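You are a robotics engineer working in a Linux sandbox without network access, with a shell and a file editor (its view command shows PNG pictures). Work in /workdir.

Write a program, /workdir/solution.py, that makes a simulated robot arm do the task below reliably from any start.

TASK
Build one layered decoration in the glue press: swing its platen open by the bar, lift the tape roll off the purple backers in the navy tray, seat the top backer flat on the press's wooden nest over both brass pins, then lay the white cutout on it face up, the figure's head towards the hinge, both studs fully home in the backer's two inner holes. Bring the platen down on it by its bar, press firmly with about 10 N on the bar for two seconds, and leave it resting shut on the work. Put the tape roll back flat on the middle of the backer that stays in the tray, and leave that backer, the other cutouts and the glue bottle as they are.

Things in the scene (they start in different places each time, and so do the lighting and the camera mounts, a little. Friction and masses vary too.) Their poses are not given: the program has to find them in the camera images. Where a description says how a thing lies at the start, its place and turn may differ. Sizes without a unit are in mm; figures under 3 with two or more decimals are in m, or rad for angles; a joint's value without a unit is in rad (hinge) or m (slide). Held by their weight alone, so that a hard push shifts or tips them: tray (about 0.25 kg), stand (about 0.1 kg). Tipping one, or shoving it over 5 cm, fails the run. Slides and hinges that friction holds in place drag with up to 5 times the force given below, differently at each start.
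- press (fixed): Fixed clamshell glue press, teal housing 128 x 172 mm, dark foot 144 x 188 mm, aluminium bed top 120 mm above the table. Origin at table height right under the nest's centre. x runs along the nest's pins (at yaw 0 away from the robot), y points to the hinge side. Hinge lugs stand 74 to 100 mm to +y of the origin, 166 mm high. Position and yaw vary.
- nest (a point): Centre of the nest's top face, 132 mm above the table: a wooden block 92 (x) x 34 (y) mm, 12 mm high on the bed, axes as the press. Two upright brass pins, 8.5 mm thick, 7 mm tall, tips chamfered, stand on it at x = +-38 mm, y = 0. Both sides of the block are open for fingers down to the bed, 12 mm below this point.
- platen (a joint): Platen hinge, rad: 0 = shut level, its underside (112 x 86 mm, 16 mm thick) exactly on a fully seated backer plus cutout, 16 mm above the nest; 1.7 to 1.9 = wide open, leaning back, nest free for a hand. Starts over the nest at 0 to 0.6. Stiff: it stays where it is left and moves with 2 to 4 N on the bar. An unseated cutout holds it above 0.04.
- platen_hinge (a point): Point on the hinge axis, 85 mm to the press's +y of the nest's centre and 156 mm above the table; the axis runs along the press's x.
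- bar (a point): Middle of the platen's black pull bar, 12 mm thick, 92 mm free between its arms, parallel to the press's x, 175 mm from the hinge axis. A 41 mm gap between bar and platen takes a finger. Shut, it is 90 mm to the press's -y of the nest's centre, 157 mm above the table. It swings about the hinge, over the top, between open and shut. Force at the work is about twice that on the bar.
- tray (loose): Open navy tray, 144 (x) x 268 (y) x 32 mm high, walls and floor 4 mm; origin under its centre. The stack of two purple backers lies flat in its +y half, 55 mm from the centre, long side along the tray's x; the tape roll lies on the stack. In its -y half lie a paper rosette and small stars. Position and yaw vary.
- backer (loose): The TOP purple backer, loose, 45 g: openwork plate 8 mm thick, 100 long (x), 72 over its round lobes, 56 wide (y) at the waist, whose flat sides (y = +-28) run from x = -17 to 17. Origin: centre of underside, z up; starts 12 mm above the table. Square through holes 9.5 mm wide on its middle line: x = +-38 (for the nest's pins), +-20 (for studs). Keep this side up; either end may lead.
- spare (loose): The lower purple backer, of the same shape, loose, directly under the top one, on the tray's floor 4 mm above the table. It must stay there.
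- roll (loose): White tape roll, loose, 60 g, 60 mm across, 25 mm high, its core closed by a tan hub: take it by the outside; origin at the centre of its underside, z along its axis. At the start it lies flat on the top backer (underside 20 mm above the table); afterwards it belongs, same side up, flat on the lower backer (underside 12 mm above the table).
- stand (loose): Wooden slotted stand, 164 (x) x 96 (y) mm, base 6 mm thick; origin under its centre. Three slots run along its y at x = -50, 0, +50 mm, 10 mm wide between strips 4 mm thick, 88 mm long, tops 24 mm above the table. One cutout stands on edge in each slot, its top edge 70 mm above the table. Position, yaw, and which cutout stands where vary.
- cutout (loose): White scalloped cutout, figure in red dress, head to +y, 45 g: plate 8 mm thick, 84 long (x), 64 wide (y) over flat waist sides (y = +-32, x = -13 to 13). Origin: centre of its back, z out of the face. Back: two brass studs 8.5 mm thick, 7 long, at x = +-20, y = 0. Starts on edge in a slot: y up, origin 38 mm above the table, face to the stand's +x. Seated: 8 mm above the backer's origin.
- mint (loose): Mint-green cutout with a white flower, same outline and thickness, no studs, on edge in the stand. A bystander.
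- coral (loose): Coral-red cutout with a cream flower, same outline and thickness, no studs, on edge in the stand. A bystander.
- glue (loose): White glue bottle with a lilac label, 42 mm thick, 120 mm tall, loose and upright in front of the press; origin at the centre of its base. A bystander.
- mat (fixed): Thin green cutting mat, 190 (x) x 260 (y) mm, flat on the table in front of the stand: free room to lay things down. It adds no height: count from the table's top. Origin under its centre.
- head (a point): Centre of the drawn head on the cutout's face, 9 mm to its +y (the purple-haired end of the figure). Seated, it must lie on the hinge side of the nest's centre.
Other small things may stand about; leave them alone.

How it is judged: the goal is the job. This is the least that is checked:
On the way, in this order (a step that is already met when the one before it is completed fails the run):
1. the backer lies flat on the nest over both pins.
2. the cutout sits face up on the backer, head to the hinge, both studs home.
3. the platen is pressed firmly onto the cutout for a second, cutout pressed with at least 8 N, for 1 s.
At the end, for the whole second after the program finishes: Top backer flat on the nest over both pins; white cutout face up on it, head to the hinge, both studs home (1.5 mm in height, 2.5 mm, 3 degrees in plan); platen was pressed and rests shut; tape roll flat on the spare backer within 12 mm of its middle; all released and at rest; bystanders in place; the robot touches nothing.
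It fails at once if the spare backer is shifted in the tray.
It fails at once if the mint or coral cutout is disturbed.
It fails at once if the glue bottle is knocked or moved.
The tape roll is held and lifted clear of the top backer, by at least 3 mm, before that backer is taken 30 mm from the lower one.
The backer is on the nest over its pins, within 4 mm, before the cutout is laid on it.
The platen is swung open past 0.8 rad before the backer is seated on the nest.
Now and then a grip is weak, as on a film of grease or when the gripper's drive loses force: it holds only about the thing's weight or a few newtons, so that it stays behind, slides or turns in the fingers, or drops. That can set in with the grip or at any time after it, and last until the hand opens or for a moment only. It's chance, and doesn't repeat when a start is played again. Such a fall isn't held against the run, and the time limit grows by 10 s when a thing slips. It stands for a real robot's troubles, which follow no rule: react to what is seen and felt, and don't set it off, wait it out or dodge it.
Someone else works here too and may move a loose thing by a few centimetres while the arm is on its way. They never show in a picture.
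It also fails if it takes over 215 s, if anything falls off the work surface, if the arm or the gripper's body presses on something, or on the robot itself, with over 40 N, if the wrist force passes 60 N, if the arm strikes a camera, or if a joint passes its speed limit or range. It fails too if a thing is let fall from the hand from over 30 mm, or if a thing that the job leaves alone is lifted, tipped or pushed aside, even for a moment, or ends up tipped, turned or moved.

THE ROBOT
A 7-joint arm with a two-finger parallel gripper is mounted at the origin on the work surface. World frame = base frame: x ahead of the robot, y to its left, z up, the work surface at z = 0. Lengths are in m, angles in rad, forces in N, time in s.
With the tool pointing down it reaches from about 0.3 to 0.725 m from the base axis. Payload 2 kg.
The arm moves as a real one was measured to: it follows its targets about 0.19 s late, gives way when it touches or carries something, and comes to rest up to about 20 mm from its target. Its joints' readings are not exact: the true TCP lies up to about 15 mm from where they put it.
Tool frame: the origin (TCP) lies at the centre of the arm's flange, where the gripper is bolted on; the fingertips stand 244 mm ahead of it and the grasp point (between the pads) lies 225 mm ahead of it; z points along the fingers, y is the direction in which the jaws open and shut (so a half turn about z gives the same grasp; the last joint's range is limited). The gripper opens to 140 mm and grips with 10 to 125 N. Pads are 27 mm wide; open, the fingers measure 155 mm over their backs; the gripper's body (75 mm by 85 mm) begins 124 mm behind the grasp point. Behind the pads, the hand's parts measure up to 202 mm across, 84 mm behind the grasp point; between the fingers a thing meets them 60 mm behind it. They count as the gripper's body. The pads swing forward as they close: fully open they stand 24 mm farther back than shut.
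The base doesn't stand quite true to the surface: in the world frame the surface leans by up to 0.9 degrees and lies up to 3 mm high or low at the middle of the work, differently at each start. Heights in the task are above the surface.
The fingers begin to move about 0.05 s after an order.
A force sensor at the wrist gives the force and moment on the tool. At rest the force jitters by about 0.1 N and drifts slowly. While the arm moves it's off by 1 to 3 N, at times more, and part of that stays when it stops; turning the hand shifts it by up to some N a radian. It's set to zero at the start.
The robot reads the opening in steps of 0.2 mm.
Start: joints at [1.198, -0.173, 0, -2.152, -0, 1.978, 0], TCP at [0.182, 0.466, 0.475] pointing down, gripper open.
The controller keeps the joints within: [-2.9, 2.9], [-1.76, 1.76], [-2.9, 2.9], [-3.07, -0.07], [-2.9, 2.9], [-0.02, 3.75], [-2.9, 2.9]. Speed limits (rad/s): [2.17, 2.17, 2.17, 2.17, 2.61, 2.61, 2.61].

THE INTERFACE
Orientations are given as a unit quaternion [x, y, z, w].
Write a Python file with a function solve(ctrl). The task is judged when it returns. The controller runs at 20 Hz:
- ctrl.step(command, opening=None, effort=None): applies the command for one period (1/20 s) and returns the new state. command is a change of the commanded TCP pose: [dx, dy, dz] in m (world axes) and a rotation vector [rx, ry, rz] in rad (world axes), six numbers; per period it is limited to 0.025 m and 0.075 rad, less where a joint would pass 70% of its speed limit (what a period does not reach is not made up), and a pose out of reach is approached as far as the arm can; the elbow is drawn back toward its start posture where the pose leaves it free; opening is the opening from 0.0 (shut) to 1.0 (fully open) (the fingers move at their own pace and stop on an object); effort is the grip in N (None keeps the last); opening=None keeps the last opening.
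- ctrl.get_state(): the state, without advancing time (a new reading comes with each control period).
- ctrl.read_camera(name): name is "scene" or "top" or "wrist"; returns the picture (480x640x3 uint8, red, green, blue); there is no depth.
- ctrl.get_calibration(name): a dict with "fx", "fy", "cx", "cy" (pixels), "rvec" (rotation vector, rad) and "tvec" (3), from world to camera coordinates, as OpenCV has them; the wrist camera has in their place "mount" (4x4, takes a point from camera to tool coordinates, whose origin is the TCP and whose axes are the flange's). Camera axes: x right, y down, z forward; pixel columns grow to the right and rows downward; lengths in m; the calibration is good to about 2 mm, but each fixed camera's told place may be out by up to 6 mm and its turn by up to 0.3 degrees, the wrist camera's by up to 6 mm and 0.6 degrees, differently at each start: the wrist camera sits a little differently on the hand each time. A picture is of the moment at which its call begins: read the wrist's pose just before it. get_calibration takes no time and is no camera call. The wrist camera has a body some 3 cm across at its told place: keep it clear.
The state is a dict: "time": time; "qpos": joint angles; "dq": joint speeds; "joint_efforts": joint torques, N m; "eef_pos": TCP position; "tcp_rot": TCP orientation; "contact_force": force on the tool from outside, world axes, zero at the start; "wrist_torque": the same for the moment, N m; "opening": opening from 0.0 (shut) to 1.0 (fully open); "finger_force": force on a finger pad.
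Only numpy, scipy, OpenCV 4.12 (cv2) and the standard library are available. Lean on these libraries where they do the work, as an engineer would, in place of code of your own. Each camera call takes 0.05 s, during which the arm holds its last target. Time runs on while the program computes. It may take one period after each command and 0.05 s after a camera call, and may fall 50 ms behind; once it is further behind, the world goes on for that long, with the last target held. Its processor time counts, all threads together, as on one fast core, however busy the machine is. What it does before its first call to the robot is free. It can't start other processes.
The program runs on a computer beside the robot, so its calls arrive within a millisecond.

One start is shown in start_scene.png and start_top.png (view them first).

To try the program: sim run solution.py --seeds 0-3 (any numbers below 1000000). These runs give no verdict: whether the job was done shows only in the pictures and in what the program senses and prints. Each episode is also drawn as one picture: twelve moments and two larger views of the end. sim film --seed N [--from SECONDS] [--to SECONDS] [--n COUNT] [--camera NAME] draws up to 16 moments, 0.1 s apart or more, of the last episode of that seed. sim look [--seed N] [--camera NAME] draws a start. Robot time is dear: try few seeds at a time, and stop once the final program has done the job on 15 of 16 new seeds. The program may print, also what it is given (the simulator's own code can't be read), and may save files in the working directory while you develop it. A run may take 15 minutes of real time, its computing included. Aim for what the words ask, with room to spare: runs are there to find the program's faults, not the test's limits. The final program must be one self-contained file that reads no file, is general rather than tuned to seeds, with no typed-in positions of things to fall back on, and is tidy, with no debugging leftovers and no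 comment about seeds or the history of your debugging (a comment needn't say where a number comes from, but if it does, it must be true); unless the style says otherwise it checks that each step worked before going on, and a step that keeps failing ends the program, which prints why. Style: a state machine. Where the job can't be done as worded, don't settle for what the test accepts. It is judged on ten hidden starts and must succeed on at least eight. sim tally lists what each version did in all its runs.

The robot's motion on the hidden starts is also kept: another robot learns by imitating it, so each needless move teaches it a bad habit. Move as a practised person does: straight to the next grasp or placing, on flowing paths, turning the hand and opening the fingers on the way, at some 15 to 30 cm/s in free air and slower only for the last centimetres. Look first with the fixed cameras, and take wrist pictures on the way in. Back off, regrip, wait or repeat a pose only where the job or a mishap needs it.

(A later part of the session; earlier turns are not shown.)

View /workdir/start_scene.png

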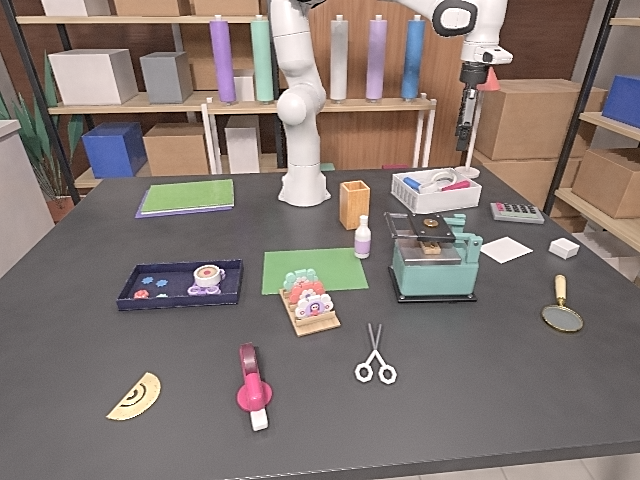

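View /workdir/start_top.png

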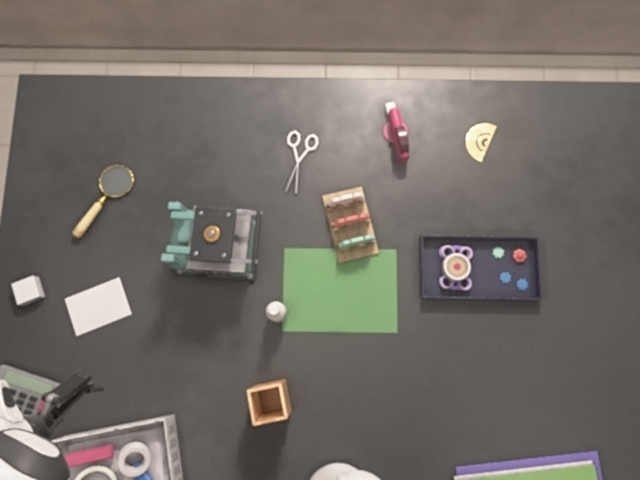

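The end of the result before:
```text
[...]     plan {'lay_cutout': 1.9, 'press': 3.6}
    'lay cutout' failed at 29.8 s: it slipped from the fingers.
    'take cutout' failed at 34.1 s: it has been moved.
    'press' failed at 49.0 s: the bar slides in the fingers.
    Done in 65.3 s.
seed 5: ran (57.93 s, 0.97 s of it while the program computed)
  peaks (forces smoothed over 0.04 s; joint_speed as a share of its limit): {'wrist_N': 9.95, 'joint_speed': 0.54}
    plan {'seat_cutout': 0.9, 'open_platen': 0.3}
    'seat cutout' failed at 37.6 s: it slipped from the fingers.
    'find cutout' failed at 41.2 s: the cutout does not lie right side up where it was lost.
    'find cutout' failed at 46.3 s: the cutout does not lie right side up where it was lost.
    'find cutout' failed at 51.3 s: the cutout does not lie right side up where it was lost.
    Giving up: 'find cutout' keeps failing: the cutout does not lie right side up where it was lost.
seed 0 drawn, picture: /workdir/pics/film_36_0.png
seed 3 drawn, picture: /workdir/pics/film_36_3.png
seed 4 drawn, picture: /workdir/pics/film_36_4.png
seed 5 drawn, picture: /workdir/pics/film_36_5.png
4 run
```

```bash
cd /workdir && f(){ awk -v a=$2 -v b=$3 '$1>a&&$1<b' data/log$1.txt | grep -vE ' fit |INJECT' | cut -c1-130; echo; }; f 0 13 18.5; f 0 31 36; f 0 63 70; f 3 20 26; f 4 29 38; f 4 46 56; f 5 37 47; sim tally | tail -4
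```

View /workdir/pics/film_36_5.png

```text
 13.77 STATE find_roll
 13.77 travel [0.75 0.76 0.09 0.76 0.   0.   0.45] 0.642
 14.77 look_for 0.938 [454.8 -139.6 -0.7 | -0.026 0.016 -0.000]
 14.77 STATE take_roll
 14.77 travel [0.57 0.58 0.   0.45 0.   0.03 0.58] 0.584
 14.97 spot 0.925 [455.3 -139.2 -1.5 | -0.001 0.000 -0.000]
 15.52 spot 0.925 [455.8 -138.2 -4.9 | -0.001 0.000 -0.000]
 16.17 spot 0.838 [456.0 -136.7 -6.7 | -0.001 0.000 -0.000]
 17.07 grip 58.400 25.694 [-0.1 -0.4  1.2] [-0.9  0.2  0.   0.8  2.3 -2. ]
 17.07 STATE park_roll
 17.07 roll place [435.3 -108.4 7.9 | 3.140 -0.002 0.002] 0.047
 17.07 travel [0.61 0.62 0.04 0.62 0.   0.   0.45] 0.623

 31.22 grip 82.800 10.719 [ 0.3 -0.  -0.2] [ 0.2 -1.2 -0.3 -1.6  0.7  0.9]
 31.22 STATE lay_cutout
 31.22 lay place [395.1 24.6 -6.1 | 0.000 0.000 0.000] 0.030
 31.29 travel [3.29 2.97 0.1  0.82 0.4  0.08 0.74] 2.570
 32.29 STATE find_cutout
 32.29 travel [0.57 0.58 0.   0.45 0.   0.02 0.58] 0.576
 33.09 spot 0.929 [595.4 -60.6 -8.7 | -0.001 -0.000 0.071]
 33.09 standing 0.718 [45.7 2.5 38.0 | -0.005 -0.003 0.003]
 33.09 STATE draw_cutout
 33.09 travel [0.59 0.6  0.   0.45 0.   0.01 0.6 ] 0.596
 33.29 spot 0.929 [595.4 -60.6 -8.7 | -0.001 -0.000 0.071]
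 33.29 standing 0.676 [45.7 2.5 38.0 | -0.006 -0.003 0.002]
 33.84 spot 0.918 [595.3 -59.6 -9.1 | -0.001 -0.000 0.071]
 33.84 standing 0.775 [45.8 2.7 38.2 | -0.001 -0.004 0.004]
 34.54 spot 0.894 [594.9 -58.0 -8.9 | -0.001 -0.001 0.073]
 34.54 standing 0.662 [45.7 2.6 38.2 | -0.008 0.000 0.003]
 35.39 grip 83.000 10.543 [-0.1 -0.1  1.3] [-0.5 -2.2  0.1 -1.7  1.5 -3. ]
 35.39 STATE lay_cutout
 35.39 lay place [395.1 24.6 -6.1 | 0.000 0.000 0.000] 0.030
 35.46 travel [3.27 2.95 0.1  0.82 0.4  0.08 0.74] 2.550

 63.36 STATE find_roll
 63.36 travel [0.59 0.6  0.04 0.6  0.   0.   0.45] 0.602
 64.21 look_for 0.835 [602.1 -214.1 5.9 | -0.015 0.013 -0.000]
 64.21 STATE take_roll
 64.21 travel [0.58 0.59 0.   0.45 0.   0.03 0.59] 0.585
 64.41 spot 0.875 [602.2 -213.7 6.4 | -0.000 0.000 -0.000]
 64.96 spot 0.875 [602.5 -212.0 5.6 | -0.000 0.000 -0.000]
 65.61 spot 0.925 [603.0 -210.7 3.1 | -0.001 0.000 -0.000]
 66.56 grip 58.400 25.396 [-0.3 -0.   1.2] [-0.8 -0.  -0.1  0.6  2.  -0.5]
 66.56 STATE return_roll
 66.56 travel [0.77 0.78 0.09 0.78 0.2  0.   0.45] 0.581
 66.96 held 0.886 [-0.4 0.7 -8.1 | -0.001 0.003 -0.001]
 66.96 spot 0.929 [593.2 -226.7 -4.0 | 0.000 0.000 -0.130]
 67.66 held 0.886 [-0.4 0.6 -8.0 | -0.002 0.003 -0.001]
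 67.66 spot 0.888 [593.1 -228.0 -3.5 | 0.000 0.000 -0.130]
 68.61 down [ 0.3 -0.4 -1.6 -0.9 -0.7 -1.7] [-0.1  0.   2.9]
 69.96 spot 0.914 [593.3 -231.0 6.5 | -0.000 0.000 -0.132]
 69.96 spot 0.946 [593.1 -229.2 -5.3 | -0.000 0.002 -0.130]
 69.96 final [0.4 -1.8 11.8 | -0.000 -0.001 -0.002]

 20.88 STATE find_backer
 20.88 travel [0.7  0.71 0.   0.45 0.   0.07 0.71] 0.686
 21.91 look_for 0.933 [503.1 64.4 -0.5 | 0.032 -0.071 -0.348]
 21.91 STATE take_backer
 21.91 travel [0.76 0.77 0.   0.45 0.   0.05 0.77] 0.773
 22.31 spot 0.972 [502.8 64.8 -0.5 | 0.024 -0.065 -0.347]
 22.86 spot 0.960 [502.1 66.5 -0.3 | 0.014 -0.067 -0.345]
 23.46 spot 0.951 [501.6 67.5 -0.2 | 0.022 -0.066 -0.345]
 24.26 grip 53.400 40.483 [-0.5  0.1  1.3] [-1.3 -0.4 -0.2 -0.   2.4  1.4]
 24.26 STATE seat_backer
 24.26 travel [2.09 2.09 0.18 1.12 0.65 0.   0.45] 1.440
 25.96 held 0.803 [-0.9 0.3 -4.1 | -0.001 0.002 0.000]
 25.96 nest 0.813 [552.2 279.7 130.2 | -0.001 -0.000 0.039]

 29.80 STATE find_cutout
 29.80 travel [2.11 2.12 0.08 2.12 0.   0.   0.45] 2.116
 32.23 look_for 0.884 [353.3 50.6 7.1 | -0.117 0.021 -0.185]
 32.23 STATE take_cutout
 32.23 travel [0.94 0.85 0.02 0.54 0.   0.08 0.72] 0.847
 32.68 lying 0.891 [352.9 49.4 9.1 | -0.099 0.022 -0.189]
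 33.13 lying 0.842 [352.9 52.9 7.4 | -0.081 0.015 -0.187]
 33.78 searched 
 33.78 lying 0.829 [352.3 53.7 6.0 | 0.009 0.002 -0.182]
 34.08 STATE find_cutout
 34.08 travel [0.86 0.87 0.12 0.87 0.   0.   0.45] 0.751
 35.24 look_for 0.851 [352.5 51.3 9.0 | -0.016 0.021 -0.185]
 35.24 STATE take_cutout
 35.24 travel [0.65 0.66 0.   0.45 0.   0.05 0.66] 0.660
 35.54 lying 0.847 [352.3 51.4 9.1 | -0.015 0.022 -0.185]
 35.99 lying 0.847 [352.2 52.4 8.0 | -0.013 0.020 -0.185]
 36.59 lying 0.842 [351.9 53.4 6.6 | -0.009 0.013 -0.183]
 37.39 grip 61.100 40.369 [ 0.  -0.2  1. ] [-0.9 -0.  -0.2 -0.3  2.4  2.3]
 37.39 STATE seat_cutout
 37.39 travel [2.22 2.22 0.18 1.11 0.4  0.   0.45] 1.825

 47.49 closed 0.069 [[1.81, -3.89], [1.81, 0.79], [1.79, 7.44], [1.67, 9.29], [1.46, 8.67], [1.28, 7.83], [1.14, 8.59], [0.99, 8.1
 48.99 STATE find_bar
 49.99 platen 0.581 [560.4 321.5 132.8 | 0.000 0.007 -0.217] 0.000
 49.99 STATE press
 50.04 travel [0.62 0.63 0.05 0.63 0.   0.   0.45] 0.565
 50.29 platen 0.556 [560.7 321.4 132.9 | 0.000 0.007 -0.220] 0.000
 50.89 platen 0.573 [562.6 321.1 131.0 | 0.000 0.004 -0.210] 0.000
 51.59 platen 0.709 [560.8 322.1 132.2 | 0.000 0.016 -0.207] 0.000
 52.54 grip 10.000 39.806 [ 0.1 -0.  -0. ] [-0.2  0.3  0.1 -0.3 -0.1  1.3]
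 53.44 closed 0.004 [[0.0, -0.05], [0.0, 0.25], [0.0, 1.99], [0.0, 5.13], [0.0, 8.1]] 7.714

 37.63 STATE find_cutout
 37.63 travel [0.65 0.66 0.   0.45 0.   0.04 0.66] 0.657
 38.58 look_for 0.345 [524.0 50.7 2.1 | 0.045 -0.023 -0.899]
 38.58 travel [2.11 2.11 0.07 0.72 0.   0.   0.45] 2.112
 40.95 look_for 0.286 [523.5 48.0 3.3 | 0.000 0.000 -0.953]
 41.25 STATE find_cutout
 41.25 travel [2.12 2.12 0.   0.45 0.   0.07 0.72] 2.121
 43.66 look_for 0.316 [548.9 253.8 133.4 | -0.106 -0.013 -0.232]
 43.66 travel [2.11 2.11 0.07 0.72 0.   0.   0.45] 2.112
 46.00 look_for 0.286 [523.5 48.0 3.3 | 0.000 0.000 -0.953]
 46.30 STATE find_cutout
 46.30 travel [2.12 2.12 0.   0.45 0.   0.07 0.72] 2.116

version 9, dbg.py: 4 runs, on seeds 6-9; peak wrist force 19 N, highest fall 1 mm, largest shift of a thing to be left alone 0 mm
version 10, dbg.py: 4 runs, on seeds 10-13; peak wrist force 16 N, highest fall 13 mm, largest shift of a thing to be left alone 9 mm
version 11, dbg.py: 4 runs, on seeds 0,3-5; peak wrist force 16 N, highest fall 133 mm, largest shift of a thing to be left alone 2 mm
The program as it stands hasn't run.
```

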